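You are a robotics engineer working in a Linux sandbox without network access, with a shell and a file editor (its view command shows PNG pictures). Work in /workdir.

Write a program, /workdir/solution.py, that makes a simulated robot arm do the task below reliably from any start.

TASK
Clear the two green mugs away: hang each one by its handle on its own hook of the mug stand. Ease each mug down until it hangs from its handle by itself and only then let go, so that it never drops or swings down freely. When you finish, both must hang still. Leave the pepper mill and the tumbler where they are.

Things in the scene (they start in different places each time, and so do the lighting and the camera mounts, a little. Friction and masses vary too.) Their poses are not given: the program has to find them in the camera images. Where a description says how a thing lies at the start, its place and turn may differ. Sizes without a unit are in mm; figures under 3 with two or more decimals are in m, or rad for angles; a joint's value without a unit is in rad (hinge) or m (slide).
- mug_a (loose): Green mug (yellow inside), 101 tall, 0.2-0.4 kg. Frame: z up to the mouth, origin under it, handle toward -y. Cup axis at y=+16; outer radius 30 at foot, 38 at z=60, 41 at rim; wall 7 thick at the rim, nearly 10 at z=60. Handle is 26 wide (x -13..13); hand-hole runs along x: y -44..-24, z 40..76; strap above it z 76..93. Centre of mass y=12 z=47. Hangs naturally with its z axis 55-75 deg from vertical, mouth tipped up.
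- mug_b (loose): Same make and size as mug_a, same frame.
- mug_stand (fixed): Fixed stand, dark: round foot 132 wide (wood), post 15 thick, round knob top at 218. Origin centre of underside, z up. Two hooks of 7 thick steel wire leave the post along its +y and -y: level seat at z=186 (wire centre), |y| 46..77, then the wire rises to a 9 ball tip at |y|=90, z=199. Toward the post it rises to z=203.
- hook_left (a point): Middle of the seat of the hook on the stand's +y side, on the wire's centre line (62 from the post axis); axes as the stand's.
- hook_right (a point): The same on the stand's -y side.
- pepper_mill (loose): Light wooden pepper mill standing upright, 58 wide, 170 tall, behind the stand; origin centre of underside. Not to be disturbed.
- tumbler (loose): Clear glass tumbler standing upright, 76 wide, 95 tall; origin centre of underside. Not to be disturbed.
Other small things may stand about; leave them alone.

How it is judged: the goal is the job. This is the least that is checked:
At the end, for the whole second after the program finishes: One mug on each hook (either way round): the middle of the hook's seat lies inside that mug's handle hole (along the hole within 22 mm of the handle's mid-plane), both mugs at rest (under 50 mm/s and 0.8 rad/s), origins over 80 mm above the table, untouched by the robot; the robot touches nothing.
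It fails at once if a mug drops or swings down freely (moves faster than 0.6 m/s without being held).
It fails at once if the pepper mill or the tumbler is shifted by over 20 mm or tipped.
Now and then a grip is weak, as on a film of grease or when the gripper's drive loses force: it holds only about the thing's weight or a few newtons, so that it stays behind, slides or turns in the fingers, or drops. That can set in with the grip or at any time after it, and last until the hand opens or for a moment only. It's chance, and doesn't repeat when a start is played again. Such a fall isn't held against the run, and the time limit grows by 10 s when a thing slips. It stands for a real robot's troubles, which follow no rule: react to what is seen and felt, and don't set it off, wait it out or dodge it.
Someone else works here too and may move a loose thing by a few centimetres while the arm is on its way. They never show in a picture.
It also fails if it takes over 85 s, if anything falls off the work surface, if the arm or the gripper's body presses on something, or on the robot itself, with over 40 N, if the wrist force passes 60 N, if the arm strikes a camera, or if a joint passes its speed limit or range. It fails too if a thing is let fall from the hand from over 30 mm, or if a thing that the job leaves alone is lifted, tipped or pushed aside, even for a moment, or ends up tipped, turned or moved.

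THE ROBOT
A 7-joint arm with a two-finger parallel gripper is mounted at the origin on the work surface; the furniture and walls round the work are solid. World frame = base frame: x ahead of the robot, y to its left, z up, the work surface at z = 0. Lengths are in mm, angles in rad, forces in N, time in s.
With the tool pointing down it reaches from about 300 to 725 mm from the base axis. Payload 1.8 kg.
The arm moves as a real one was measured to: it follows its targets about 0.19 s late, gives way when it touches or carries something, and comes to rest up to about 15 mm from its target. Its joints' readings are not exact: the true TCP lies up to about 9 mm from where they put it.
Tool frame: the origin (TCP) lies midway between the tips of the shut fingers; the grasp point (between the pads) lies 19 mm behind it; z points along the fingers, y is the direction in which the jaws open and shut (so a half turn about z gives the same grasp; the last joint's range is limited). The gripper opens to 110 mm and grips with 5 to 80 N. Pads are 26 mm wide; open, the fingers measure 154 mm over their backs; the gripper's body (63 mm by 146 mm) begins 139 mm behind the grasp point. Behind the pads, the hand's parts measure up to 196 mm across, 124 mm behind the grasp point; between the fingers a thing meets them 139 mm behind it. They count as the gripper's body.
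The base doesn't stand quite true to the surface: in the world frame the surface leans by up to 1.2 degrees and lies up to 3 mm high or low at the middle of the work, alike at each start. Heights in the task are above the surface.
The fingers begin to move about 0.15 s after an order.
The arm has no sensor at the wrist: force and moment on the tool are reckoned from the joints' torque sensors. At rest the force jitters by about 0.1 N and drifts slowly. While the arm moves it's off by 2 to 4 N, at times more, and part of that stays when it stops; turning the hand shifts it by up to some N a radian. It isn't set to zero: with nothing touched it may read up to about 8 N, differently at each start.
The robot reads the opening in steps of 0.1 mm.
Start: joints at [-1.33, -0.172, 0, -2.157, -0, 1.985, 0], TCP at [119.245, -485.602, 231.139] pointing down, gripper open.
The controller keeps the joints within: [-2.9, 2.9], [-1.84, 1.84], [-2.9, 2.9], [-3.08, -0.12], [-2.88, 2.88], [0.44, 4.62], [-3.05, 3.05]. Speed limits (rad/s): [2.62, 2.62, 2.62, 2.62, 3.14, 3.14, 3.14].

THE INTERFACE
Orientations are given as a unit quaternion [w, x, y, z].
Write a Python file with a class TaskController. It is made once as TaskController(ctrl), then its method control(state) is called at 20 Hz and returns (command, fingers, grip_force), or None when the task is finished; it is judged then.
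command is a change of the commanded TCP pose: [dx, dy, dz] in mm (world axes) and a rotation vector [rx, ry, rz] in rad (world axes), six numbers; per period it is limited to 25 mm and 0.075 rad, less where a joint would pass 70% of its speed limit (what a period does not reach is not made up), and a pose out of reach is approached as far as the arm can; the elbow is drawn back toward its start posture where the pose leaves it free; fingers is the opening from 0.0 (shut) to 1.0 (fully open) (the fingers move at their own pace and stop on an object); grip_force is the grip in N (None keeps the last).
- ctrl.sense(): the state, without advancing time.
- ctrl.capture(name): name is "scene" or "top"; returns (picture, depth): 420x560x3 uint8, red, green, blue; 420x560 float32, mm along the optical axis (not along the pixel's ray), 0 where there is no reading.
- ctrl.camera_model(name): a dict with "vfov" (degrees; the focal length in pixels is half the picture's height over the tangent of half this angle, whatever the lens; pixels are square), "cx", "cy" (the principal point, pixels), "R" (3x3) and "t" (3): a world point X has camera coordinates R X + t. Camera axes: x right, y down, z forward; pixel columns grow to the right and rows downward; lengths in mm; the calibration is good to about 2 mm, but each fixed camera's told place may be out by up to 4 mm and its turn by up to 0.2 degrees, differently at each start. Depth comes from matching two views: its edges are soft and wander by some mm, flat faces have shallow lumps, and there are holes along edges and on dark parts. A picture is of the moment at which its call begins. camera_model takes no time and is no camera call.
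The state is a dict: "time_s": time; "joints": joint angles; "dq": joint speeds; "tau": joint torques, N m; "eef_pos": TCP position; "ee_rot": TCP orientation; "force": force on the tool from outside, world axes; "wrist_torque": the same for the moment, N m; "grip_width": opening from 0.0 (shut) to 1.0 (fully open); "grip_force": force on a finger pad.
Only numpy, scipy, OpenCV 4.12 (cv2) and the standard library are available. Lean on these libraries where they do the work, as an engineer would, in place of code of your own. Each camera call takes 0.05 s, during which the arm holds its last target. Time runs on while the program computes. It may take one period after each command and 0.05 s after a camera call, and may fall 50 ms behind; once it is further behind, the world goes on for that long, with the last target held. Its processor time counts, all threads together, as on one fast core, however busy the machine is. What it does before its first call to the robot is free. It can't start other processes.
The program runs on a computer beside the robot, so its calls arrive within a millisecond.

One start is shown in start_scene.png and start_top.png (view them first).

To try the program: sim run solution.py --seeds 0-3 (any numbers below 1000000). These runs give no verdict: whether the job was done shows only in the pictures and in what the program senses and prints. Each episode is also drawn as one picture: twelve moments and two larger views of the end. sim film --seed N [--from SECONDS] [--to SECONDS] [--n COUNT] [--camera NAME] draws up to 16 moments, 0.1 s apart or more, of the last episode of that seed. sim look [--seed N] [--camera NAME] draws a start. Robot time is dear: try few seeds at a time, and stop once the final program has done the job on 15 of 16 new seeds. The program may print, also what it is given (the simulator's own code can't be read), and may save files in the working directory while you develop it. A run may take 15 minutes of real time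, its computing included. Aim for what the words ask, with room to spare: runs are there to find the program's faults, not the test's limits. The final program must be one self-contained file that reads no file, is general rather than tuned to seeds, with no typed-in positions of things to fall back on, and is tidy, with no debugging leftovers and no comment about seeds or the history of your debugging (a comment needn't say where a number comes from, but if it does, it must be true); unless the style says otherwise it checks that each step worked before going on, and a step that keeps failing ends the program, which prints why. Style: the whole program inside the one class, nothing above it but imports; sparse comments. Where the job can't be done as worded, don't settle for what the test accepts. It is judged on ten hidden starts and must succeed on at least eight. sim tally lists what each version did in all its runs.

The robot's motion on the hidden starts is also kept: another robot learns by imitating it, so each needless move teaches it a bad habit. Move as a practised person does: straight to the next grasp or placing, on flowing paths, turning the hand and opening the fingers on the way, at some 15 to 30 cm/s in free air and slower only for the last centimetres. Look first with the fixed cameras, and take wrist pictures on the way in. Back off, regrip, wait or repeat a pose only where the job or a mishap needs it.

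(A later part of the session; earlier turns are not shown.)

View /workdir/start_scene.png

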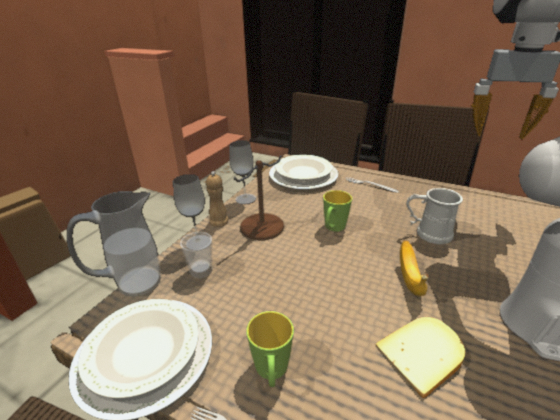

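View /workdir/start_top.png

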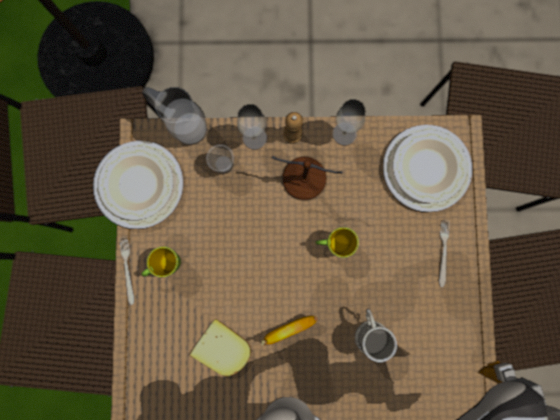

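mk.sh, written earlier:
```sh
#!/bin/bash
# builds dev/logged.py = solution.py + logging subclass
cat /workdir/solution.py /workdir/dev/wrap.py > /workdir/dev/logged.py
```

```bash
cd /workdir && sed -n 1,520p solution.py
```

```bash
cd /workdir && sed -n 520,1010p solution.py; cat dev/wrap.py dev/mk.sh dev/ed.py
```

```text
import itertools

import cv2
import numpy as np
from scipy import interpolate, ndimage, optimize, spatial
from scipy.spatial.transform import Rotation


class TaskController:
    """Hangs two mugs on the stand. Poses are 4x4 matrices in mm; the hand's is at the grasp point."""

    class Mishap(Exception):
        pass

    DT = 0.05
    DOWN = np.diag([1.0, -1.0, -1.0])
    # Joint ranges; those of joints 4 to 6 are cut short of the poses where the arm is singular.
    LIMITS = np.array([[-2.9, -1.84, -2.9, -3.08, -1.7, 0.44, -3.05], [2.9, 1.84, 2.9, -0.5, 1.7, 3.05, 3.05]])
    SPEEDS = np.array([2.62, 2.62, 2.62, 2.62, 3.14, 3.14, 3.14])
    STIFFNESS = np.array([42, 12, 55, 46, 35, 20, 8.0])  # N m/rad
    FRICTION = np.array([0.44, 0.56, 0.68, 1.1, 0.65, 0.47, 0.23])  # the part that is made up for, N m
    GRIP = 60.0
    # Handle centre line in the mug frame: y, z, half thickness, half width.
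    HANDLE = [(-22, 87.5, 4.2, 11), (-36, 85, 3.5, 7.5), (-48.5, 74.5, 3.3, 6.5), (-53.5, 58, 3.3, 6.5),
              (-50, 42, 3.3, 6.5), (-40.5, 29.5, 3.3, 6.5), (-28, 22, 3.5, 7), (-16, 19, 4.2, 10)]
    CENTRE = np.array([0.0, 10.0, 50.0])
    MASS_CENTRE = np.array([0.0, 12.0, 47.0])
    HOLE = np.array([0.0, -35.0, 58.0])
    REST = np.array([0.0, -45.0, 69.5])  # where the wire lies in a hanging mug
    HANG_TILT = np.radians(68)
    WIRE = np.array([(10, 203), (20, 201), (33, 193), (46, 186), (77, 186), (84, 190), (90, 199)], float)
    SEAT = 63.0
    # How far a fitted pose is expected to stray from its start: three shifts, three turns.
    STANDING = (100, 100, 1.5, 0.004, 0.004, 0.4)
    HELD = (6, 4, 6, 0.02, 0.1, 0.02)
    FREE = (20, 20, 20, 0.15, 0.15, 0.15)

    def __init__(self, ctrl):
        self.build_mug()
        self.ctrl = ctrl
        self.cams = {}
        self.mugs = []
        self.in_hand = None
        self.route = []
        self.guard = None
        self.opening, self.force = 110.0, self.GRIP
        self.sent = None
        self.job = self.run()

    def control(self, state):
        self.read(state)
        if self.sent is None:
            self.sent, self.clock = self.hand, self.now - self.DT
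            self.trim, self.sliding = np.zeros(6), np.zeros(7)
            self.halt()
        trouble = self.guard() if self.guard else None
        if np.linalg.norm(self.error[:3]) > 45 or np.linalg.norm(self.error[3:]) > 0.3:
            trouble, self.sent, self.trim = "the arm does not follow its path", self.hand, np.zeros(6)
        try:
            if trouble:
                self.guard = None
                self.halt()
                self.job.throw(self.Mishap(trouble))
            else:
                next(self.job)
        except StopIteration:
            return None
        return self.servo(), self.opening / 110, self.force

    def read(self, state):
        self.now, self.joints = state["time_s"], state["joints"]
        self.push, self.width = np.asarray(state["force"]), 110 * state["grip_width"]
        rot = Rotation.from_quat(np.roll(state["ee_rot"], -1)).as_matrix()
        self.hand = self.pose(rot, state["eef_pos"] - 19 * rot[:, 2])

    # ---------------------------------------------------------------- the job

    def run(self):
        try:
            yield from self.survey()
        except self.Mishap as why:
            print("Stopped:", why)
            return
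        mishaps = 0
        while True:
            hooks = [self.hook_of(mug) for mug in self.mugs]
            try:
                if None not in hooks:
                    if (yield from self.confirm()):
                        print("Both mugs hang.")
                        return
                    raise self.Mishap("a mug is not hanging still")
                # Right side first: a mug on the left hook would hide the right one from the scene camera.
                self.active = hooks.index(None)
                side = 1 if -1 in hooks else -1
                if self.mugs[self.active][2, 2] > 0.95:
                    yield from self.pick(lambda grasp: self.hang_cost(grasp, side))
                    yield from self.hang(side)
                else:
                    yield from self.pick(lambda grasp: self.placing(np.linalg.inv(grasp))[0])
                    yield from self.put_down()
            except self.Mishap as why:
                while why:
                    mishaps += 1
                    print(f"{self.now:.1f} s: {why}")
                    if mishaps > 6:
                        print("Stopped: too many failed attempts.")
                        return
                    why = yield from self.recover()

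    def pick(self, onward_cost):
        self.opening, self.force = 110.0, self.GRIP
        aimed = self.mugs[self.active]
        grasp = self.choose_grasp(aimed, onward_cost)
        self.route = self.approach(aimed @ grasp)
        deadline, descending = self.now + 15, False
        looks = self.watch_table()
        while not descending or self.hand[2, 3] > (aimed @ grasp)[2, 3] + 34:
            next(looks)
            mug = self.mugs[self.active]
            goal = mug @ grasp
            if self.gap(mug, aimed) > 8 or self.stopped:
                if descending:
                    self.halt()
                if self.grasp_cost(mug, grasp) > 4 or mug[2, 2] * aimed[2, 2] < 0.9:
                    grasp = self.choose_grasp(mug, onward_cost)
                aimed, descending, self.stopped = mug, False, False
                self.route = self.approach(mug @ grasp)
            elif len(self.route) <= 1:
                ready = self.off_line(goal) < 8 and np.linalg.norm(self.seen_from[:3, 3] - goal[:3, 3]) < 135
                if ready and not descending:
                    descending = True
                    self.watch_force(9, "the fingers met something on the way down")
                self.route = [self.leg(goal if descending else self.lifted(goal, 64), 150)]
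            if self.now > deadline:
                raise self.Mishap("cannot get the fingers round the mug")
            yield
        yield from self.settle(4.0, 0.4)
        self.guard = None
        while self.opening > 76:
            self.opening -= 7
            yield
        self.opening = 0.0
        yield from self.wait(0.3)
        if not 68 < self.width < 88:
            raise self.Mishap(f"the fingers closed to {self.width:.0f} mm, not round the cup")
        self.in_hand = np.linalg.inv(self.hand) @ mug
        self.in_hand[1, 3] -= self.apply(self.in_hand, [0, 16, 85])[1]
        self.gripped = self.in_hand
        self.watch_grip()

    def approach(self, goal):
        close = self.off_line(goal) < 60 and self.hand[2, 3] < goal[2, 3] + 110
        if close and np.linalg.norm(self.difference(goal, self.hand)[3:]) < 0.5:
            clear = self.lifted(self.hand, goal[2, 3] + 64 - self.hand[2, 3])
            return [self.leg(clear, 120), self.leg(self.lifted(goal, 64), 120)]
        return self.travel(self.lifted(goal, 100)) + [self.leg(self.lifted(goal, 64), 150)]

    def hang(self, side):
        tilt = self.thread_tilt(np.linalg.inv(self.in_hand))
        entry = lambda reach: self.holding(self.on_hook(side, reach, 196, tilt, self.HOLE))
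        start = self.lifted(self.hand, 35)
        self.route = [self.leg(start, 150)] + self.travel(entry(145), start) + [self.leg(entry(118), 130)]
        for _ in range(3):
            yield from self.line_up(entry)
            if (yield from self.thread(side, tilt)):
                yield from self.ease_down(side)
                yield from self.let_go()
                return
            print(f"{self.now:.1f} s: the handle caught on the hook")
        raise self.Mishap("the handle will not go on the hook")

    def line_up(self, entry):
        looks = self.watch_hand()
        deadline = self.now + 9
        while self.now < deadline:
            next(looks)
            goal = entry(118)
            if len(self.route) == 2:
                self.route[0] = self.leg(entry(145), self.route[0][1])
            self.route[-1:] = [self.leg(goal, 130)]
            miss, seen = (self.stand[:3, :3].T @ (self.apply(hand @ self.in_hand, self.HOLE)
                                                  - self.apply(goal @ self.in_hand, self.HOLE))
                          for hand in (self.hand, self.seen_from))
            if np.hypot(miss[0], miss[2]) < 4 and abs(miss[1]) < 25 and np.linalg.norm(seen) < 35:
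                return
            yield
        raise self.Mishap("the handle will not line up with the hook")

    def thread(self, side, tilt):
        steps = [(106, 197, self.HOLE, 75), (88, 194, self.HOLE, 60), (74, 188, self.HOLE, 60),
                 (self.SEAT, 188, self.REST + [0, 2, 0], 50)]
        self.route = [self.leg(self.holding(self.on_hook(side, reach, z, tilt, point)), speed)
                      for reach, z, point, speed in steps]
        before = self.push
        for _ in self.settle(3.0, 0.0):
            yield
            if side * (self.push - before) @ self.stand[:3, 1] > 6 or np.linalg.norm(self.push - before) > 11:
                self.halt()
                return False
        return True

    def ease_down(self, side):
        """With the handle on the wire and the grip loosened, lowers the cup so that it pivots into its hang."""
        before = self.push
        for _ in range(7):
            yield from self.look_in_hand()
            mug = np.linalg.inv(self.stand) @ self.hand @ self.in_hand
            if self.hook_of(self.stand @ mug) != side or np.linalg.norm(self.push - before) > 16:
                break
            along, y, z = self.apply(np.linalg.inv(mug), [0, side * self.SEAT, 186])
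            tilt = np.arctan2(-mug[0, 2], mug[2, 2])
            hanging = np.arctan2(self.MASS_CENTRE[1] - y, z - self.MASS_CENTRE[2])
            # The strap must lie on the wire: at the mouth's end of the hole the wire would only push sideways.
            seated = self.force < self.GRIP and y < -42.5 and 60 < z < 75
            if seated and abs(hanging - tilt) < np.radians(4) and abs(along) < 7:
                return
            self.force = 7.0
            wire = np.array([0, y, self.REST[2]]) if seated else self.REST
            stages = np.linspace(tilt, self.HANG_TILT, 2 + int(abs(self.HANG_TILT - tilt) / 0.2))[1:]
            mugs = [self.on_hook(side, self.SEAT, 186, stage, wire) for stage in stages]
            hands = [self.pivoted(self.hand, self.in_hand, mug) for mug in mugs]
            self.route = [self.leg(hand, 45, 0.4) for hand in hands]
            yield from self.settle(1.5, 0.1)
            self.in_hand = np.linalg.inv(hands[-1]) @ mugs[-1]
        raise self.Mishap("the mug does not settle on the hook")

    def let_go(self):
        self.guard, self.force = None, 5.0
        mug = self.mugs[self.active] = self.hand @ self.in_hand
        self.in_hand, held = None, self.width
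        for extra in (0.1, 0.25, 0.4, 0.55, 0.7, 0.85, 1.0, 1.2, 1.5, 2, 3, 5, 9, 14, 20, 24):
            self.opening = min(held + extra, 110.0)
            yield
        back = mug[:3, 2] - self.hand[:3, 2]
        self.route = [self.leg(self.pose(self.hand[:3, :3], self.hand[:3, 3] + 85 * back / np.linalg.norm(back)), 160)]
        yield from self.wait(0.55)

    def put_down(self):
        cost, mug = self.placing(self.in_hand)
        if not np.isfinite(cost):
            raise self.Mishap("no room to put the mug down")
        start = self.lifted(self.hand, max(0, 110 - self.apply(self.hand @ self.in_hand, self.CENTRE)[2]))
        self.route = [self.leg(start, 150)] + self.travel(self.lifted(self.holding(mug), 35), start)
        yield from self.settle(6.0, 0.6)
        yield from self.look_in_hand()
        goal = self.holding(mug)
        self.route = [self.leg(self.lifted(goal, 10), 80, 0.6), self.leg(self.lifted(goal, -20), 25)]
        before = self.push[2]
        while self.route and self.push[2] - before < 5:
            yield
        if not self.route:
            raise self.Mishap("the table did not take the mug's weight")
        self.halt()
        yield from self.let_go()
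        yield from self.settle(10.0, 0.3)
        yield from self.locate(self.active)

    def recover(self):
        try:
            self.guard = None
            self.halt()
            if self.in_hand is not None and self.width > 55:
                yield from self.look_in_hand()
                self.watch_grip()
                side = self.hook_of(self.hand @ self.in_hand)
                if side:
                    yield from self.ease_down(side)
                    yield from self.let_go()
                else:
                    yield from self.put_down()
            else:
                self.in_hand, self.opening = None, 110.0
                yield from self.wait(0.3)
                away = self.hand.copy()
                away[:3, 3] -= 90 * self.hand[:3, 2]
                self.route = [self.leg(away, 150)]
                yield from self.settle(10.0, 0.3)
                yield from self.locate(self.active)
        except self.Mishap as why:
            return why

    def confirm(self):
        yield from self.settle(10.0, 0.1)
        for _ in range(8):
            before = list(self.mugs)
            for k in range(2):
                yield from self.locate(k)
                if self.hook_of(self.mugs[k]) is None:
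                    return False
            if max(map(self.gap, before, self.mugs)) < 2.5:
                return True
        return False

    def watch_table(self):
        """Keeps the mugs' poses up to date while the hand is on its way."""
        self.seen_from, self.stopped = np.eye(4), False
        unchecked = [k for k, mug in enumerate(self.mugs) if self.hook_of(mug)]
        while True:
            distances = [np.linalg.norm(self.apply(mug, self.CENTRE) - self.hand[:3, 3]) for mug in self.mugs]
            if distances[self.active] < 230:
                yield from self.locate(self.active)
            elif unchecked and distances[unchecked[0]] > 130:
                yield from self.locate(unchecked.pop())
            yield from self.wait(0.1)

    def watch_hand(self):
        self.seen_from = np.eye(4)
        yield from self.wait(0.6)
        while True:
            yield from self.look_in_hand()
            turn = Rotation.from_matrix(self.in_hand[:3, :3] @ self.gripped[:3, :3].T).magnitude()
            if turn > np.radians(14) or self.gap(self.in_hand, self.gripped) > 26:
                raise self.Mishap("the mug slipped in the fingers")
            yield from self.wait(0.4 if len(self.route) > 1 else 0.1)

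    def watch_grip(self):
        self.guard = lambda: "the mug slipped out of the fingers" if self.width < 55 else None

    def watch_force(self, limit, message):
        before = self.push
        self.guard = lambda: message if np.linalg.norm(self.push - before) > limit else None

    # ---------------------------------------------------------------- planning

    def on_hook(self, side, reach, height, tilt, point):
        """Mug pose, mouth tipped toward the robot, with one of its points in the hook's plane."""
        rot = Rotation.from_euler("xz", [-tilt, np.pi / 2]).as_matrix()
        return self.stand @ self.pose(rot, [0, side * reach, height] - rot @ point)

    def hook_of(self, mug):
        for side in (-1, 1):
            x, y, z = self.apply(np.linalg.inv(mug) @ self.stand, [0, 62 * side, 186])
            if abs(x) < 20 and -51 < y < -22 and 32 < z < 82:
                return side

    def holding(self, mug):
        return mug @ np.linalg.inv(self.in_hand)

    def thread_tilt(self, grasp):
        # The hand leans back far enough for the top camera to see the handle.
        lean = np.arctan2(grasp[1, 2], -grasp[2, 2])
        return np.clip(lean + np.radians(22), np.radians(25), np.radians(46))

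    def pivoted(self, hand, in_hand, mug):
        """The hand's pose once the held mug has reached a pose by pivoting about the jaws' axis."""
        jaws = (mug @ np.linalg.inv(in_hand))[:3, 1]
        rot = Rotation.from_rotvec(np.cross(hand[:3, 1], jaws)).as_matrix() @ hand[:3, :3]
        pivot = [0, 16, 86]
        return self.pose(rot, self.apply(mug, pivot) - rot @ self.apply(in_hand, pivot))

    def choose_grasp(self, mug, onward_cost):
        """Jaws across the cup, the hand leaning by some angle toward some bearing from the handle."""
        if mug[2, 2] > 0.95:
            options = [(abs(b) / 12 + abs(lean - 20) / 8, b, lean, 0)
                       for b in (0, -15, 15, -30, 30, -45, 45) for lean in (0, 10, 20, 30)]
        else:
            up = np.degrees(np.arctan2(mug[2, 0], -mug[2, 1]))
            options = [(abs(b) / 20 + abs(lean - 50) / 15, up + b, lean, 8)
                       for b in (0, -10, 10, -20, 20) for lean in (40, 50, 60, 70)]
        best, chosen = np.inf, None
        for (cost, bearing, lean, back), flip in itertools.product(sorted(options), (0, 180)):
            rot = Rotation.from_euler("zyz", [flip, lean, bearing - 90], degrees=True).as_matrix() @ self.DOWN
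            grasp = self.pose(rot, [0, 16, 80] - back * rot[:, 2])
            if cost < best:
                cost += self.grasp_cost(mug, grasp)
            if cost < best:
                cost += onward_cost(grasp)
            if cost < best:
                best, chosen = cost, grasp
        if chosen is None:
            raise self.Mishap("no way to grasp the mug")
        return chosen

    def grasp_cost(self, mug, grasp):
        hands = np.array([self.lifted(mug @ grasp, rise) for rise in (0, 30, 64, 100)])
        tips = self.apply(hands[0], [[x, y, 19] for x in (-13, 13) for y in (-58, 58)])
        handle = np.c_[self.apply(mug, self.handle), np.full(len(self.handle), 2.0)]
        cost = self.tightness(self.clearance(hands, self.obstacles(), 110), 25)
        cost += self.tightness(min(self.clearance(hands[:1], handle, 84), self.height(tips).min()) + 3, 10)
        return cost + self.reach_cost(hands[0]) if np.isfinite(cost) else cost

    def hang_cost(self, grasp, side):
        threaded = self.on_hook(side, self.SEAT, 186, self.thread_tilt(grasp), self.REST) @ grasp
        rest = self.on_hook(side, self.SEAT, 186, self.HANG_TILT, self.REST)
        hands = np.array([threaded, self.pivoted(threaded, np.linalg.inv(grasp), rest)])
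        return self.tightness(self.clearance(hands, self.obstacles(), 100), 12) + self.reach_cost(hands[1])

    def placing(self, in_hand):
        """Cost and pose for standing the held mug on a free spot, handle to the left as far as possible."""
        obstacles = self.obstacles()
        here = self.apply(self.mugs[self.active], self.CENTRE)[:2]
        toward = self.homes[self.active] - here
        spots = [here + share * toward for share in (0, 0.5, 1)]
        options = [(k / 2 + abs(turn) / 40, k, turn) for k in range(3) for turn in range(-150, 181, 30)]
        best, chosen = np.inf, None
        for cost, k, turn in sorted(options):
            if cost >= best:
                break
            mug = self.standing(spots[k], np.radians(90 + turn))
            hand = mug @ np.linalg.inv(in_hand)
            cost += self.tightness(self.clearance(np.array([hand, self.lifted(hand, 40)]), obstacles, 110, in_hand), 25)
            if cost < best:
                cost += self.reach_cost(hand)
            if cost < best:
                best, chosen = cost, mug
        return best, chosen

    def travel(self, goal, start=None):
        """Route legs to the goal: straight, or by the shortest clear detour."""
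        a = self.aim if start is None else self.to_vector(start)
        b = self.to_vector(goal)
        obstacles = self.obstacles()
        width = self.opening if self.in_hand is None else self.width
        room = lambda path: self.clearance(self.to_pose(path), obstacles, width, self.in_hand)
        wanted = min(30, room(np.array([a, b])) - 2)
        outward = (a + b)[:2] / 2 - self.stand[:2, 3]
        outward /= np.linalg.norm(outward)
        detours = sorted(itertools.product((0, 35, 70, 120), (0, 40, 80, 140), (0.5, 0.2, 0.8)),
                         key=lambda d: np.hypot(d[0], d[1]) + 30 * abs(d[2] - 0.5))
        best, chosen = -np.inf, None
        for out, up, share in detours:
            via = a + share * (b - a) + np.r_[out * outward, up, 0, 0, 0]
            clear = room(np.vstack([np.linspace(a, via, 8)[1:], np.linspace(via, b, 8)[1:-1]]))
            if clear > best:
                best, chosen = clear, via
            if clear >= wanted:
                break
        if best < min(3, wanted):
            raise self.Mishap("no clear way for the hand")
        return [(chosen, 280, 1.35), (b, 280, 1.35)]

    def obstacles(self):
        others = [self.apply(mug, self.skin) for mug in self.others(self.active)]
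        return np.vstack([self.fixed] + [np.c_[points, np.ones(len(points))] for points in others])

    def clearance(self, hands, balls, width, in_hand=None):
        local = (balls[:, :3] - hands[:, None, :3, 3]) @ hands[:, :3, :3]
        near = (np.abs(local[..., :2]).max(-1) < 150) & (local[..., 2] < 150)
        local, radii = local[near], np.broadcast_to(balls[:, 3], near.shape)[near]
        distance = self.hand_distance(local, width)
        if in_hand is not None:
            distance = np.minimum(distance, self.mug_distance(self.apply(np.linalg.inv(in_hand), local), 0))
        return (distance - radii).min(initial=50.0)

    @staticmethod
    def tightness(clearance, wanted):
        return np.inf if clearance < 1 else 8 * max(0, 1 - clearance / wanted) ** 2 + 2 * max(0, 1 - clearance / wanted)

    def reach_cost(self, hand):
        bearing = np.arctan2(hand[1, 3], hand[0, 3])
        q = np.array([bearing, 0, 0, -2.2, 0, 2.2, bearing - self.to_vector(hand)[5]])
        for _ in range(25):
            pose, jacobian = self.kinematics(q)
            error, inverse = self.difference(hand, pose), np.linalg.pinv(jacobian)
            step = inverse @ error - (np.eye(7) - inverse @ jacobian) @ (q * [0, 0, 0.3, 0, 0.3, 0, 0])
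            q = q + step / max(1, np.abs(step).max() / 0.4)
            if np.abs(step).max() < 0.01:
                break
        margin = min((q - self.LIMITS[0]).min(), (self.LIMITS[1] - q).min())
        return np.inf if np.linalg.norm(error[:3]) > 5 else self.tightness(100 * margin - 3, 20)

    # ---------------------------------------------------------------- motion

    def leg(self, hand, speed, turn_rate=1.35):
        return self.to_vector(hand), speed, turn_rate

    def wait(self, seconds, needed=lambda: True):
        until = self.now + seconds - 0.01
        while self.now < until and needed():
            yield

    def settle(self, tolerance, patience):
        while self.route:
            yield
        goal = self.to_pose(self.aim)
        yield from self.wait(0.2)
        yield from self.wait(0.3 + patience, lambda: np.linalg.norm(self.hand[:3, 3] - goal[:3, 3]) > tolerance)

    def off_line(self, goal):
        line = self.lifted(goal, 1)[:3, 3] - goal[:3, 3]
        return np.linalg.norm(np.cross(self.hand[:3, 3] - goal[:3, 3], line))

    def halt(self):
        self.route, self.stopped, self.held_up = [], True, False
        self.aim = self.smooth = self.earlier = self.expected = self.to_vector(self.hand)
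        self.recent = [self.aim] * 9
        self.rate, self.error, self.lead = np.zeros(6), np.zeros(6), self.moved(self.hand, self.trim)



    def advance(self):
        time = self.DT
        while self.route and time > 0:
            goal, speed, turn_rate = self.route[0]
            left = goal - self.aim
            needed = max(np.linalg.norm(left[:3]) / speed, np.linalg.norm(left[3:]) / turn_rate, 1e-6)
            self.aim = self.aim + left * min(1, time / needed)
            if needed <= time:
                self.route.pop(0)
            time -= needed
        self.recent = self.recent[1:] + [self.aim]
        self.smooth = np.average(self.recent, axis=0, weights=[2, 3, 4, 4, 4, 4, 4, 3, 2])

    def servo(self):
        """Follows the smoothed route, with feedback on the measured pose and a push through joint friction."""
        elapsed, self.clock = min(self.now - self.clock, 0.3), self.now
        # Where the lagging arm should be by now.
        for k in range(round(elapsed / 0.025)):
            pull = (self.earlier if k < 2 else self.smooth) - self.expected
            self.rate = self.rate + 0.025 * (49 * pull - 8.8 * self.rate)
            self.expected = self.expected + 0.025 * self.rate
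        self.earlier = self.smooth
        if not self.held_up:
            self.advance()
        error = self.difference(self.to_pose(self.expected), self.hand)
        change, self.error = (error - self.error) / max(elapsed, self.DT), error
        pace = np.linalg.norm(self.rate * [1, 1, 1, 300, 300, 300])
        limit = np.repeat([25, 0.1], 3)
        self.trim = np.clip(self.trim + 2.8 * elapsed * error / (1 + (pace / 80) ** 2), -limit, limit)
```

```text
        self.trim = np.clip(self.trim + 2.8 * elapsed * error / (1 + (pace / 80) ** 2), -limit, limit)

        reference, jacobian = self.to_pose(self.smooth), self.kinematics(self.joints)[1]
        lead = self.moved(reference, self.trim + 0.35 * error)
        inverse = np.linalg.pinv(jacobian)
        turning = inverse @ self.difference(lead, self.lead)
        self.sliding, self.lead = np.clip(self.sliding + turning / 0.009, -1, 1), lead
        wanted = self.moved(reference, self.trim + 0.4 * error + 0.04 * change + self.friction_offset(jacobian))

        step = self.difference(wanted, self.sent)
        # Stay inside the robot's own limits, since it would silently drop the excess.
        excess = max(1, np.linalg.norm(step[:3]) / 23, np.linalg.norm(step[3:]) / 0.074,
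                     np.abs(inverse @ step / self.SPEEDS).max() / (0.55 * self.DT))
        step, self.held_up = step / excess, excess > 1.6
        before, self.sent = self.sent, self.moved(self.sent, step)
        return np.r_[step[:3] + 19 * (self.sent[:3, 2] - before[:3, 2]), step[3:]]

    def friction_offset(self, jacobian):
        flange = np.vstack([(jacobian[:3] - np.cross(jacobian[3:].T, 222 * self.hand[:3, 2]).T) / 1000, jacobian[3:]])
        stiffness = np.diag(self.STIFFNESS) + flange.T * np.repeat([400, 16.5], 3) @ flange
        return jacobian @ np.linalg.solve(stiffness, self.FRICTION * self.sliding)

    # ---------------------------------------------------------------- vision

    def survey(self):
        shots = {}
        for name in ("top", "scene"):
            model = self.ctrl.camera_model(name)
            rot = np.asarray(model["R"])
            self.cams[name] = dict(rot=rot, origin=-rot.T @ model["t"], centre=np.array([model["cx"], model["cy"]]),
                                   focal=210 / np.tan(np.radians(model["vfov"] / 2)), scale=1.0)
            shots[name] = self.shoot(name)
        self.find_table(shots)
        self.find_stand(shots)
        spots = self.green_spots(shots["top"], ())
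        if len(spots) != 2:
            raise self.Mishap(f"found {len(spots)} green mugs instead of two")
        for spot in sorted(spots, key=lambda p: p[1]):
            views = [self.view(shot, spot, 130, ()) for shot in shots.values()]
            mug, good = self.best_fit(views, [self.standing(spot[:2], self.handle_bearing(shots["top"], spot))],
                                      self.STANDING)
            if not good:
                raise self.Mishap("a mug does not stand upright in plain view")
            self.mugs.append(mug)
        self.homes = [self.apply(mug, self.CENTRE)[:2] for mug in self.mugs]
        self.find_clutter(shots["top"])
        self.read(self.ctrl.sense())
        yield

    def shoot(self, name):
        self.read(self.ctrl.sense())
        hand = self.hand
        picture, depth = self.ctrl.capture(name)
        self.read(self.ctrl.sense())
        return dict(cam=self.cams[name], rgb=picture.astype(np.float32), depth=depth, hand=hand, width=self.width)

    def shoot_both(self):
        top = self.shoot("top")
        yield from self.wait(0.1)
        return [top, self.shoot("scene")]

    def cloud(self, shot, stride):
        v, u = np.mgrid[:420:stride, :560:stride]
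        return self.unproject(shot, u.ravel(), v.ravel())

    def unproject(self, shot, u, v):
        cam, depth = shot["cam"], shot["depth"][v, u]
        return (cam["origin"] + self.rays(cam, np.c_[u, v]) * depth[:, None] * cam["scale"])[depth > 0]

    def find_table(self, shots):
        planes = []
        for shot in shots.values():
            points = self.cloud(shot, 4)
            points = points[(np.abs(points - [500, 0, 0]) < [300, 420, 30]).all(1)]
            for _ in range(5):
                basis = np.c_[points[:, :2] - [500, 0], np.ones(len(points))]
                plane = np.linalg.lstsq(basis, points[:, 2], rcond=None)[0]
                misfit = points[:, 2] - basis @ plane
                points = points[np.abs(misfit) < 2.2 * misfit.std()]
            altitude = shot["cam"]["origin"][2]
            shot["cam"]["scale"] = altitude / (altitude - plane[2])
            planes.append(plane[:2])
        slope = np.mean(planes, axis=0)
        self.table = self.pose(Rotation.from_rotvec([slope[1], -slope[0], 0]).as_matrix(), [500, 0, 0])

    def find_stand(self, shots):
        top, scene = self.cams["top"], self.cams["scene"]
        red, light = {}, {}
        for name, shot in shots.items():
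            rgb = cv2.GaussianBlur(shot["rgb"], (0, 0), 0.6)
            total = rgb @ np.ones(3, np.float32) + 30
            red[name], light[name] = (rgb[..., 0] - rgb[..., 1]) / total, np.sqrt(total) / 100

        # The foot is a red-brown disc at table height.
        radius = 66 * top["focal"] / top["origin"][2]
        r = np.hypot(*np.mgrid[-32:33, -32:33]) / radius
        disc, ring = r < 0.95, (r > 1.05) & (r < 1.3)
        match = cv2.filter2D(np.clip(red["top"], 0.05, 0.18), -1, disc / disc.sum() - ring / ring.sum())
        match[cv2.blur(shots["top"]["depth"], (9, 9)) > top["origin"][2] + 120] = 0
        v, u = np.unravel_index(match.argmax(), match.shape)
        if match[v, u] < 0.04:
            raise self.Mishap("cannot find the stand")
        foot = self.on_table(top, [u, v], 12)

        along = np.linspace(14, 89, 26)
        wire = np.vstack([np.c_[0 * along, s * along, np.interp(along, *self.WIRE.T)] for s in (-1, 1)])
        angle = np.linspace(0, 2 * np.pi, 48, endpoint=False)
        circle = np.c_[np.cos(angle), np.sin(angle), 0 * angle]
        place = lambda x, y, yaw: self.upright([x, y], yaw / 90)

        def ridge(image, uv):
            tangent = np.vstack([np.gradient(half, axis=0) for half in np.split(uv, 2)])
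            across = 3 * tangent[:, ::-1] * [1, -1] / np.linalg.norm(tangent, axis=1, keepdims=True)
            left, middle, right = self.sample(image, np.array([uv - across, uv, uv + across]))
            return np.clip(np.minimum(left, right) - middle, 0, 0.08).mean()

        def top_misfit(p):
            stand = place(*p)
            inner, outer = self.sample(red["top"], self.project(top, self.apply(
                stand, np.array([63 * circle, 69 * circle]) + [0, 0, 10])))
            return -ridge(red["top"], self.project(top, self.apply(stand, wire))) - (inner - outer).mean()

        guess = min(([*foot[:2], yaw] for yaw in np.arange(-140, 141, 3.0)), key=top_misfit)
        self.stand = place(*self.polish(top_misfit, guess, 2.0))
        if ridge(red["top"], self.project(top, self.apply(self.stand, wire))) < 0.012:
            raise self.Mishap("cannot make out the hooks")

        # Where the scene camera sees the post, the knob and the wires.
        pixel = np.linalg.norm(self.stand[:3, 3] + [0, 0, 170] - scene["origin"]) / scene["focal"]
        post = self.project(scene, self.apply(self.stand, np.outer(np.linspace(90, 190, 12), [0, 0, 1])))
        knob = self.project(scene, self.apply(self.stand, [0, 0, 208]))
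        cap = circle[28:45:2, :2]
        rim = np.vstack([post + [7.5 / pixel, 0], post - [7.5 / pixel, 0], knob + cap * 10 / pixel])
        outward = np.vstack([np.tile([1, 0], (12, 1)), np.tile([-1, 0], (12, 1)), cap])
        hooks = self.project(scene, self.apply(self.stand, wire))

        def scene_misfit(shift):
            inner, outer = self.sample(light["scene"], np.array([rim - outward, rim + outward]) + shift)
            return -(outer - inner).mean() - ridge(light["scene"], hooks + shift) - ridge(red["scene"], hooks + shift)

        guess = min(itertools.product(np.arange(-6.0, 7), repeat=2), key=lambda s: scene_misfit(np.array(s)))
        shift = self.polish(scene_misfit, guess, 0.7)

        # Share the two cameras' disagreement out, so that both put the hooks in the same place.
        middle = self.apply(self.stand, [0, 0, 195])
        sights = [(top, self.project(top, middle), 3.5), (scene, self.project(scene, middle) + shift, 2.8)]
        normal = np.diag([0, 0, 1 / 2.5 ** 2])
        target = normal @ middle
        across = []
        for cam, uv, sigma in sights:
            ray = self.rays(cam, uv[None])[0]
            across.append(np.eye(3) - np.outer(ray, ray) / (ray @ ray))
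            normal, target = normal + across[-1] / sigma ** 2, target + across[-1] @ cam["origin"] / sigma ** 2
        agreed = np.linalg.solve(normal, target)
        for (cam, _, _), projector in zip(sights, across):
            cam["origin"] = cam["origin"] + projector @ (agreed - cam["origin"])
        self.stand[:3, 3] += agreed - middle
        self.table[2, 3] += (agreed - middle)[2]
        balls = lambda points, size: np.c_[self.apply(self.stand, points), np.full(len(points), size)]
        self.rods = np.vstack([balls(wire, 4), balls(np.outer(np.arange(15, 205, 7), [0, 0, 1]), 7.5),
                               balls([[0, 0, 208]], 11)])
        self.fixed = np.vstack([self.rods, balls(np.vstack([59 * circle[::2], 35 * circle[::4]]) + [0, 0, 7], 7)])

    def find_clutter(self, shot):
        points = self.cloud(shot, 2)
        height = self.height(points)
        points = points[(height > 18) & (height < 300) & (np.hypot(*points[:, :2].T) > 190)]
        x, y, _ = self.apply(np.linalg.inv(self.stand), points).T
        keep = (np.hypot(x, y) > 72) & ((np.abs(x) > 40) | (np.abs(y) > 120))
        keep &= self.hand_distance(self.apply(np.linalg.inv(shot["hand"]), points), 110) > 60
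        for mug in self.mugs:
            keep &= self.mug_distance(self.apply(np.linalg.inv(mug), points), 0) > 22
        cells, counts = np.unique(np.round(points[keep] / 14), axis=0, return_counts=True)
        cells = 14 * cells[counts > 1]
        self.fixed = np.vstack([self.fixed, np.c_[cells, np.full(len(cells), 7.0)]])

    @staticmethod
    def colours(rgb):
        """A measure that is near zero off the mugs, the mugs' mask, and the mask of their green outside."""
        r, g, b = cv2.split(cv2.GaussianBlur(rgb, (0, 0), 0.7))
        tint = g - (r + b) / 2
        mask = (tint > 0.17 * g + 2) & (r < 1.36 * g)
        return tint, mask, mask & (g > 1.1 * r)

    def green_spots(self, shot, known):
        """Rough centres of the mugs in a picture, leaving out known ones."""
        _, mask, green = self.colours(shot["rgb"])
        _, labels, stats, _ = cv2.connectedComponentsWithStats(mask.astype(np.uint8))
        spots = []
        for k in np.flatnonzero((stats[:, 4] > 150) & (stats[:, 4] < 9000)):
            blob = labels == k
            points = self.unproject(shot, *np.nonzero(blob)[::-1])
            for mug in known:
                points = points[self.mug_distance(self.apply(np.linalg.inv(mug), points), 0) > 20]
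            if (blob & green).sum() > 15 and len(points) > 120 and 5 < np.median(self.height(points)) < 230:
                spots.append(np.r_[np.median(points[:, :2], axis=0), np.percentile(points[:, 2], 90) - 36])
        return spots

    def handle_bearing(self, shot, spot):
        _, mask, _ = self.colours(shot["rgb"])
        bearings = np.radians(np.arange(0, 360, 6))
        ring = spot + np.stack([np.c_[r * np.cos(bearings), r * np.sin(bearings), 0 * bearings + 15]
                                for r in (52, 58, 64)])
        hits = self.sample(mask.astype(np.float32), self.project(shot["cam"], ring)).sum(0)
        return bearings[ndimage.gaussian_filter1d(hits, 1, mode="wrap").argmax()]

    def view(self, shot, centre, radius, others, frame=np.eye(4)):
        """Sight lines along the outline of the mug near a place, and points on its surface, in a given frame."""
        cam = shot["cam"]
        distance = (centre - cam["origin"]) @ cam["rot"][2]
        middle = self.project(cam, centre)
        reach = radius * cam["focal"] / distance
        u0, v0 = np.clip(middle - reach, 0, [550, 410]).astype(int)
        u1, v1 = np.clip(middle + reach, [u0 + 10, v0 + 10], [560, 420]).astype(int)
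        tint, mask, green = self.colours(shot["rgb"][v0:v1, u0:u1])
        depth = shot["depth"][v0:v1, u0:u1]
        green &= np.abs(depth - distance) < 0.8 * radius
        _, labels = cv2.connectedComponents(mask.astype(np.uint8))
        blobs = np.flatnonzero(np.bincount(labels[green], minlength=1) > 5)
        contours = cv2.findContours(np.isin(labels, blobs).astype(np.uint8), cv2.RETR_LIST, cv2.CHAIN_APPROX_NONE)[0]
        uv = np.vstack([np.zeros((0, 2))] + [c[:, 0] for c in contours if len(c) > 10])
        nearest = cv2.erode(np.where(depth > 0, depth, 1e4).astype(np.float32), np.ones((9, 9)))
        uv = uv[(uv > 2).all(1) & (uv < [u1 - u0 - 3, v1 - v0 - 3]).all(1)]
        uv = uv[self.sample(nearest, uv) > distance - 0.9 * radius][::1 + len(uv) // 260]

        outward = -np.c_[self.sample(cv2.Sobel(tint, -1, 1, 0), uv), self.sample(cv2.Sobel(tint, -1, 0, 1), uv)]
        outward /= np.linalg.norm(outward, axis=1, keepdims=True) + 1e-9
        steps = np.arange(-2.5, 2.6, 0.5)
        fall = np.maximum(-np.diff(self.sample(tint, uv[:, None] + outward[:, None] * steps[:, None])), 0) ** 3
        uv = uv + outward * (fall @ (steps[:-1] + 0.25) / (fall.sum(1) + 1e-9))[:, None] + [u0, v0]
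        rays = self.rays(cam, uv)
        rays /= np.linalg.norm(rays, axis=1, keepdims=True)

        v, u = np.nonzero(cv2.erode(green.astype(np.uint8), np.ones((5, 5))))
        points = self.unproject(shot, u + u0, v + v0)[::1 + len(u) // 50]
        span = np.linalg.norm(centre - cam["origin"])
        before = cam["origin"] + rays[:, None] * (span + np.arange(-120, 10, 8.0))[:, None]
        keep = self.hand_distance(self.apply(np.linalg.inv(shot["hand"]), before), shot["width"], False).min(1) > 4
        offsets = self.rods[:, :3] - cam["origin"]
        ahead = rays @ offsets.T
        beside = np.sqrt(np.maximum((offsets ** 2).sum(1) - ahead ** 2, 0)) - self.rods[:, 3]
        keep &= ~((beside < 4) & (ahead < span + 45)).any(1)
        for other in others:
            back = np.linalg.inv(other)
            keep &= self.graze(self.apply(back, cam["origin"]), rays @ other[:3, :3])[1] > 4
            points = points[self.mug_distance(self.apply(back, points), 0) > 12]
        back = np.linalg.inv(frame)
        return (np.tile(self.apply(back, cam["origin"]), (keep.sum(), 1)), rays[keep] @ frame[:3, :3],
                outward[keep] @ cam["rot"][:2] @ frame[:3, :3], self.apply(back, points))

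    def graze(self, origins, rays):
        """For sight lines in the mug frame: the point where each comes closest to the mug, and how close."""
        rows = np.arange(len(rays))
        point = origins + rays * ((self.CENTRE - origins) * rays).sum(1, keepdims=True)
        for steps, order in ((np.arange(-68, 69, 4.0), 0), (np.arange(-3, 3.1, 1.5), 1)):
            line = point[:, None] + rays[:, None] * steps[:, None]
            distance = self.mug_distance(line, order)
            point = line[rows, distance.argmin(1)]
        return point, distance.min(1)

    def fit(self, views, start, leeway, rounds=10):
        """Robust Gauss-Newton fit of the mug's pose; also gives the number of outline points it explains."""
        origins, rays, outward, points = (np.vstack(part) for part in zip(*views))
        prior = np.diag(1 / np.square(leeway))
        centred = self.pose(np.eye(3), self.CENTRE)
        start = body = start @ centred
        n = len(rays)
        for k in range(rounds):
            mug = body @ np.linalg.inv(centred)
            back, rot = np.linalg.inv(mug), mug[:3, :3]
            touch = np.vstack([self.graze(self.apply(back, origins), rays @ rot)[0], self.apply(back, points)])
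            probes = self.mug_distance(touch[:, None] + np.vstack([np.zeros(3), np.eye(3), -np.eye(3)]), 1)
            miss, normal = probes[:, 0], (probes[:, 1:4] - probes[:, 4:]) @ rot.T
            normal[:n] -= rays * (normal[:n] * rays).sum(1, keepdims=True)
            normal /= np.linalg.norm(normal, axis=1, keepdims=True) + 1e-6
            facing = (normal[:n] * outward).sum(1) > 0.3
            scale = max(1.5, 1.5 * 1.45 ** (rounds - 3 - k))
            weight = np.r_[facing / (1 + (miss[:n] / scale) ** 2) / 4, 1 / (1 + (miss[n:] / (scale + 3)) ** 2) / 500]
            rows = np.c_[normal, np.cross((touch - self.CENTRE) @ rot.T, normal)]
            body = self.moved(body, np.linalg.solve(rows.T @ (rows * weight[:, None]) + prior,
                                                    rows.T @ (weight * miss) + prior @ self.difference(start, body)))
        return body @ np.linalg.inv(centred), (facing / (1 + (miss[:n] / 2.5) ** 4)).sum()

    def best_fit(self, views, starts, leeway):
        mug, score = max((self.fit(views, start, leeway) for start in starts), key=lambda found: found[1])
        return mug, score > max(25, 0.68 * sum(len(view[0]) for view in views))

    def others(self, index):
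        return [mug for k, mug in enumerate(self.mugs) if k != index]

    def locate(self, index):
        """Updates the pose of a mug that is not held; stops to search if it is not near where it was."""
        mug = self.mugs[index]
        for attempt in range(4):
            shots = yield from self.shoot_both()
            views = [self.view(shot, self.apply(mug, self.CENTRE), 125, self.others(index)) for shot in shots]
            found, good = self.best_fit(views, [mug], self.STANDING if mug[2, 2] > 0.999 and attempt < 2 else self.FREE)
            if not good and attempt:
                self.halt()
                found, good = yield from self.search(shots, index)
            if good:
                self.mugs[index], self.seen_from = found, shots[1]["hand"]
                return
            yield
        raise self.Mishap("cannot find the mug")

    def search(self, shots, index):
        for spot in [spot for shot in shots for spot in self.green_spots(shot, self.others(index))]:
            views = [self.view(shot, spot, 130, self.others(index)) for shot in shots]
            angles = np.radians(np.arange(0, 360, 45))
            starts = [self.standing(spot[:2], angle) for angle in angles]
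            starts += [self.on_hook(side, self.SEAT, 186, self.HANG_TILT, self.REST) for side in (-1, 1)]
            for angle, roll in itertools.product(angles, (-64, 64)):
                rot = Rotation.from_euler("zxz", [np.radians(roll), np.radians(84), angle]).as_matrix()
                starts.append(self.pose(rot, spot - rot @ self.CENTRE))
            rough = []
            for start in starts:
                rough.append(self.fit(views, start, self.FREE, 7))
                yield
            rough.sort(key=lambda found: -found[1])
            found, good = self.best_fit(views, [found[0] for found in rough[:3]], self.FREE)
            if good and found[2, 2] > 0.99 and abs(self.height(found[:3, 3])) < 7:
                bearing = np.arctan2(-found[1, 1], -found[0, 1])
                start = self.standing(self.apply(found, self.CENTRE)[:2], bearing)
                found, good = self.best_fit(views, [start], self.STANDING)
            if good:
                return found, True
        return None, False

    def look_in_hand(self):
        shots = yield from self.shoot_both()
        views = [self.view(shot, self.apply(shot["hand"] @ self.in_hand, self.CENTRE), 115,
                           self.others(self.active), shot["hand"]) for shot in shots]
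        found, good = self.best_fit(views, [self.in_hand], self.HELD)
        for angle in (0.35, -0.35, 0.7, -0.7, 1.05):
            if not good:
                yield
                turned = self.pose(Rotation.from_euler("y", angle).as_matrix(), np.zeros(3)) @ self.in_hand
                found, good = self.best_fit(views, [turned], self.FREE)
        if not good:
            raise self.Mishap("cannot make out the mug in the hand")
        self.in_hand, self.seen_from = found, shots[1]["hand"]

    @staticmethod
    def polish(cost, guess, size):
        simplex = guess + size * np.vstack([np.zeros(len(guess)), np.eye(len(guess))])
        return optimize.minimize(cost, guess, method="Nelder-Mead", options=dict(initial_simplex=simplex, xatol=0.05)).x

    @staticmethod
    def sample(image, uv):
        return ndimage.map_coordinates(image, [uv[..., 1], uv[..., 0]], order=1, mode="nearest")

    @staticmethod
    def project(cam, points):
        local = (points - cam["origin"]) @ cam["rot"].T
        return local[..., :2] / local[..., 2:] * cam["focal"] + cam["centre"]

    @staticmethod
    def rays(cam, uv):
        return np.c_[(uv - cam["centre"]) / cam["focal"], np.ones(len(uv))] @ cam["rot"]

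    def on_table(self, cam, uv, height):
        ray = self.rays(cam, np.array([uv]))[0]
        return cam["origin"] + ray * (height - self.height(cam["origin"])) / (ray @ self.table[:3, 2])

    # ---------------------------------------------------------------- shapes and geometry

    def build_mug(self):
        """Signed distance to the mug, taken as solid, on a 1 mm grid."""
        self.corner = np.array([-85.0, -100.0, -45.0])
        x, y, z = np.meshgrid(np.arange(-85.0, 86), np.arange(-100.0, 101), np.arange(-45.0, 146),
                              indexing="ij", sparse=True)
        wall = np.hypot(x, y - 16) - np.interp(z, [0, 30, 60, 101], [30, 34.4, 38, 41.3]) + 1
        ends = np.abs(z - 50.5) - 49.5
        cup = np.hypot(np.maximum(wall, 0), np.maximum(ends, 0)) + np.minimum(np.maximum(wall, ends), 0) - 1
        line = interpolate.CubicSpline(np.linspace(0, 1, len(self.HANDLE)), self.HANDLE)(np.linspace(0, 1, 300))
        off, k = spatial.cKDTree(line[:, :2]).query(np.stack(np.broadcast_arrays(y[0], z[0]), -1))
        strap = np.hypot(off, np.maximum(np.abs(x) - line[k, 3] + line[k, 2], 0)) - line[k, 2]
        self.field = np.minimum(cup, strap).astype(np.float32)
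        surface = np.argwhere(np.abs(self.field) < 0.5) + self.corner
        self.skin = surface[np.unique(surface // 12, axis=0, return_index=True)[1]]
        self.handle = np.array([(side * w, y, z) for y, z, _, w in line[::15] for side in (-1, 1)])

    def mug_distance(self, points, order):
        grid = (points - self.corner).reshape(-1, 3).T
        return ndimage.map_coordinates(self.field, grid, order=order, mode="nearest").reshape(points.shape[:-1])

    @staticmethod
    def hand_distance(points, width, wrist=True):
        x, y, behind = np.abs(points[..., 0]), np.abs(points[..., 1]), 19 - points[..., 2]
        outside = lambda *gaps: np.sqrt(sum(np.maximum(gap, 0) ** 2 for gap in gaps))
        back = width / 2 + np.interp(behind, [0, 40, 80, 158], [5, 23, 41, 43])
        finger = outside(x - np.where(behind > 115, 19, 13), np.maximum(width / 2 - y, y - back),
                         np.abs(behind - 79) - 79)
        distance = np.minimum(finger, outside(x - 32, y - 73, np.abs(behind - 195) - 37))
        if wrist:
            distance = np.minimum(distance, outside(np.hypot(x, y) - 80, np.abs(behind - 340) - 95))
        return distance

    def kinematics(self, q):
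        frame, frames = np.eye(4), []
        for angle, a, d, twist in zip(q, (0, 0, 0, 82.5, -82.5, 0, 88), (333, 0, 316, 0, 384, 0, 329.3),
                                      (0, -1, 1, 1, -1, 1, 1)):
            c, s, straight = np.cos(angle), np.sin(angle), 1 - abs(twist)
            frame = frame @ np.array([[c, -s, 0, a], [s * straight, c * straight, -twist, -twist * d],
                                      [s * twist, c * twist, straight, straight * d], [0, 0, 0, 1]])
            frames.append(frame)
        axes, origins = np.array(frames)[:, :3, 2], np.array(frames)[:, :3, 3]
        return frame, np.vstack([np.cross(axes, frame[:3, 3] - origins).T, axes.T])

    def to_vector(self, hand):
        """Position, lean and heading; the heading is unwrapped to suit the last joint's range."""
        axis = np.cross([0, 0, -1], hand[:3, 2])
        lean = axis / np.sinc(np.arccos(np.clip(-hand[2, 2], -1, 1)) / np.pi)
        ahead = Rotation.from_rotvec(-lean).apply(hand[:3, 0])
        bearing = np.arctan2(hand[1, 3], hand[0, 3])
        heading = (np.arctan2(ahead[1], ahead[0]) - bearing + np.pi) % (2 * np.pi) - np.pi + bearing
        return np.r_[hand[:3, 3], lean[:2], heading]

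    def to_pose(self, vector):
        rot = Rotation.from_rotvec(vector[..., 3:] * [1, 1, 0]) * Rotation.from_rotvec(vector[..., 3:] * [0, 0, 1])
        return self.pose(rot.as_matrix() @ self.DOWN, vector[..., :3])

    def height(self, points):
        return (points - self.table[:3, 3]) @ self.table[:3, 2]

    def upright(self, xy, yaw):
        foot = np.r_[xy, -self.height(np.r_[xy, 0]) / self.table[2, 2]]
        return self.pose(self.table[:3, :3] @ Rotation.from_euler("z", yaw).as_matrix(), foot)

    def standing(self, xy, handle_bearing):
        return self.upright(xy, handle_bearing + np.pi / 2) @ self.pose(np.eye(3), -self.CENTRE * [1, 1, 0])

    def lifted(self, hand, rise):
        """The hand raised as steeply as it can be without moving across its jaws."""
        up = np.array([0, 0, 1]) - hand[2, 1] * hand[:3, 1]
        return self.pose(hand[:3, :3], hand[:3, 3] + rise * up / np.linalg.norm(up))

    def gap(self, a, b):
        marks = np.array([self.HOLE, [0, 16, 101], [0, 16, 0]])
        return np.linalg.norm(self.apply(a, marks) - self.apply(b, marks), axis=1).max()

    def moved(self, pose, step):
        return self.pose(Rotation.from_rotvec(step[3:]).as_matrix() @ pose[:3, :3], pose[:3, 3] + step[:3])

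    @staticmethod
    def difference(a, b):
        return np.r_[a[:3, 3] - b[:3, 3], Rotation.from_matrix(a[:3, :3] @ b[:3, :3].T).as_rotvec()]

    @staticmethod
    def apply(pose, points):
        return np.asarray(points) @ pose[:3, :3].T + pose[:3, 3]

    @staticmethod
    def pose(rot, position):
        matrix = np.zeros(rot.shape[:-2] + (4, 4))
        matrix[..., :3, :3], matrix[..., :3, 3], matrix[..., 3, 3] = rot, position, 1
        return matrix

import pickle, time
Base = TaskController
class TaskController(Base):
    def __init__(s, ctrl):
        super().__init__(ctrl); s.L=[]; s.S=[]; s.F=[]; s.saved=False
    def phase(s):
        g=s.job; n=[]
        while g is not None and hasattr(g,'gi_code'):
            n.append(g.gi_code.co_name); g=g.gi_yieldfrom
        return '/'.join(n[1:])
    def shoot(s,name):
        r=super().shoot(name); s.S.append(dict(t=s.now,name=name,rgb=cv2.imencode('.jpg',r['rgb'].astype(np.uint8),[1,97,cv2.IMWRITE_JPEG_SAMPLING_FACTOR,0x111111,cv2.IMWRITE_JPEG_OPTIMIZE,0])[1],depth=r['depth'][::1].astype(np.uint16),hand=r['hand'],width=r['width'])); return r
    def best_fit(s,views,starts,*a,**k):
        out=super().best_fit(views,starts,*a,**k)
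        s.F.append(dict(t=s.now,shot=len(s.S),views=views,start=starts[0],out=out,held=s.in_hand is not None,score=s.lastscore,mugs=list(s.mugs),active=getattr(s,'active',None))); return out
    def fit(s,*a,**k):
        r=super().fit(*a,**k); s.lastscore=r[1]; return r
    def save(s):
        if s.saved: return
        s.saved=True
        tag='%d_%d'%(s.stand[0,3],s.stand[1,3]); print('log',tag,'t=%.1f'%s.now)
        for k in range(0,len(s.S),60): pickle.dump(s.S[k:k+60],open('/workdir/data/p_%s_%d.pkl'%(tag,k),'wb'))
        pickle.dump(dict(L=s.L,n=len(s.S),rods=s.rods,F=s.F,cams=s.cams,stand=s.stand,table=s.table,fixed=s.fixed,mugs=s.mugs),open('/workdir/data/r_%s.pkl'%tag,'wb'))
        for m in s.mugs:
            i=np.linalg.inv(m)@s.stand; h=s.hook_of(m)
            print('  mug hook',h,'tilt %.1f'%np.degrees(np.arccos(m[2,2])),'seat in mug',s.apply(i,[0,62*(h or 1),186]).round(1))
    def control(s,st):
        try: r=super().control(st)
        except BaseException:
            s.save(); raise
        ph=s.phase() if r else ''
        if ph.endswith('thread') and not (s.L and s.L[-1]['ph'].endswith('thread')): print('  %.1f thread: pinch'%s.now,np.linalg.inv(s.in_hand)[:3,3].round(1),'w %.1f'%s.width)
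        if 'let_go' in ph and 'let_go' not in s.L[-1]['ph']: m=s.mugs[s.active]; print('  %.1f release'%s.now,s.apply(np.linalg.inv(m)@s.stand,[0,62*(s.hook_of(m) or 1),186]).round(1),'tilt %.1f'%np.degrees(np.arccos(m[2,2])))
        s.L.append(dict(st=st,t=s.now,hand=s.hand,sent=s.sent,exp=s.expected,aim=s.aim,ph=s.phase() if r else '',open=s.opening,force=s.force,in_hand=s.in_hand,cmd=r[0] if r else None))
        if r is None or s.now>80: s.save()
        return r
#!/bin/bash
# builds dev/logged.py = solution.py + logging subclass
cat /workdir/solution.py /workdir/dev/wrap.py > /workdir/dev/logged.py
import re
def sub(name_from,name_to,new,path='/workdir/solution.py'):
    t=open(path).read()
    a=t.index('    def %s('%name_from); b=t.index(name_to if name_to.startswith(' ') else '    def %s('%name_to,a+5)
    open(path,'w').write(t[:a]+new.lstrip('\n').rstrip()+'\n\n'+t[b:])
def rep(a,b,path='/workdir/solution.py'):
    t=open(path).read(); assert t.count(a)==1,(t.count(a),a); open(path,'w').write(t.replace(a,b))
```

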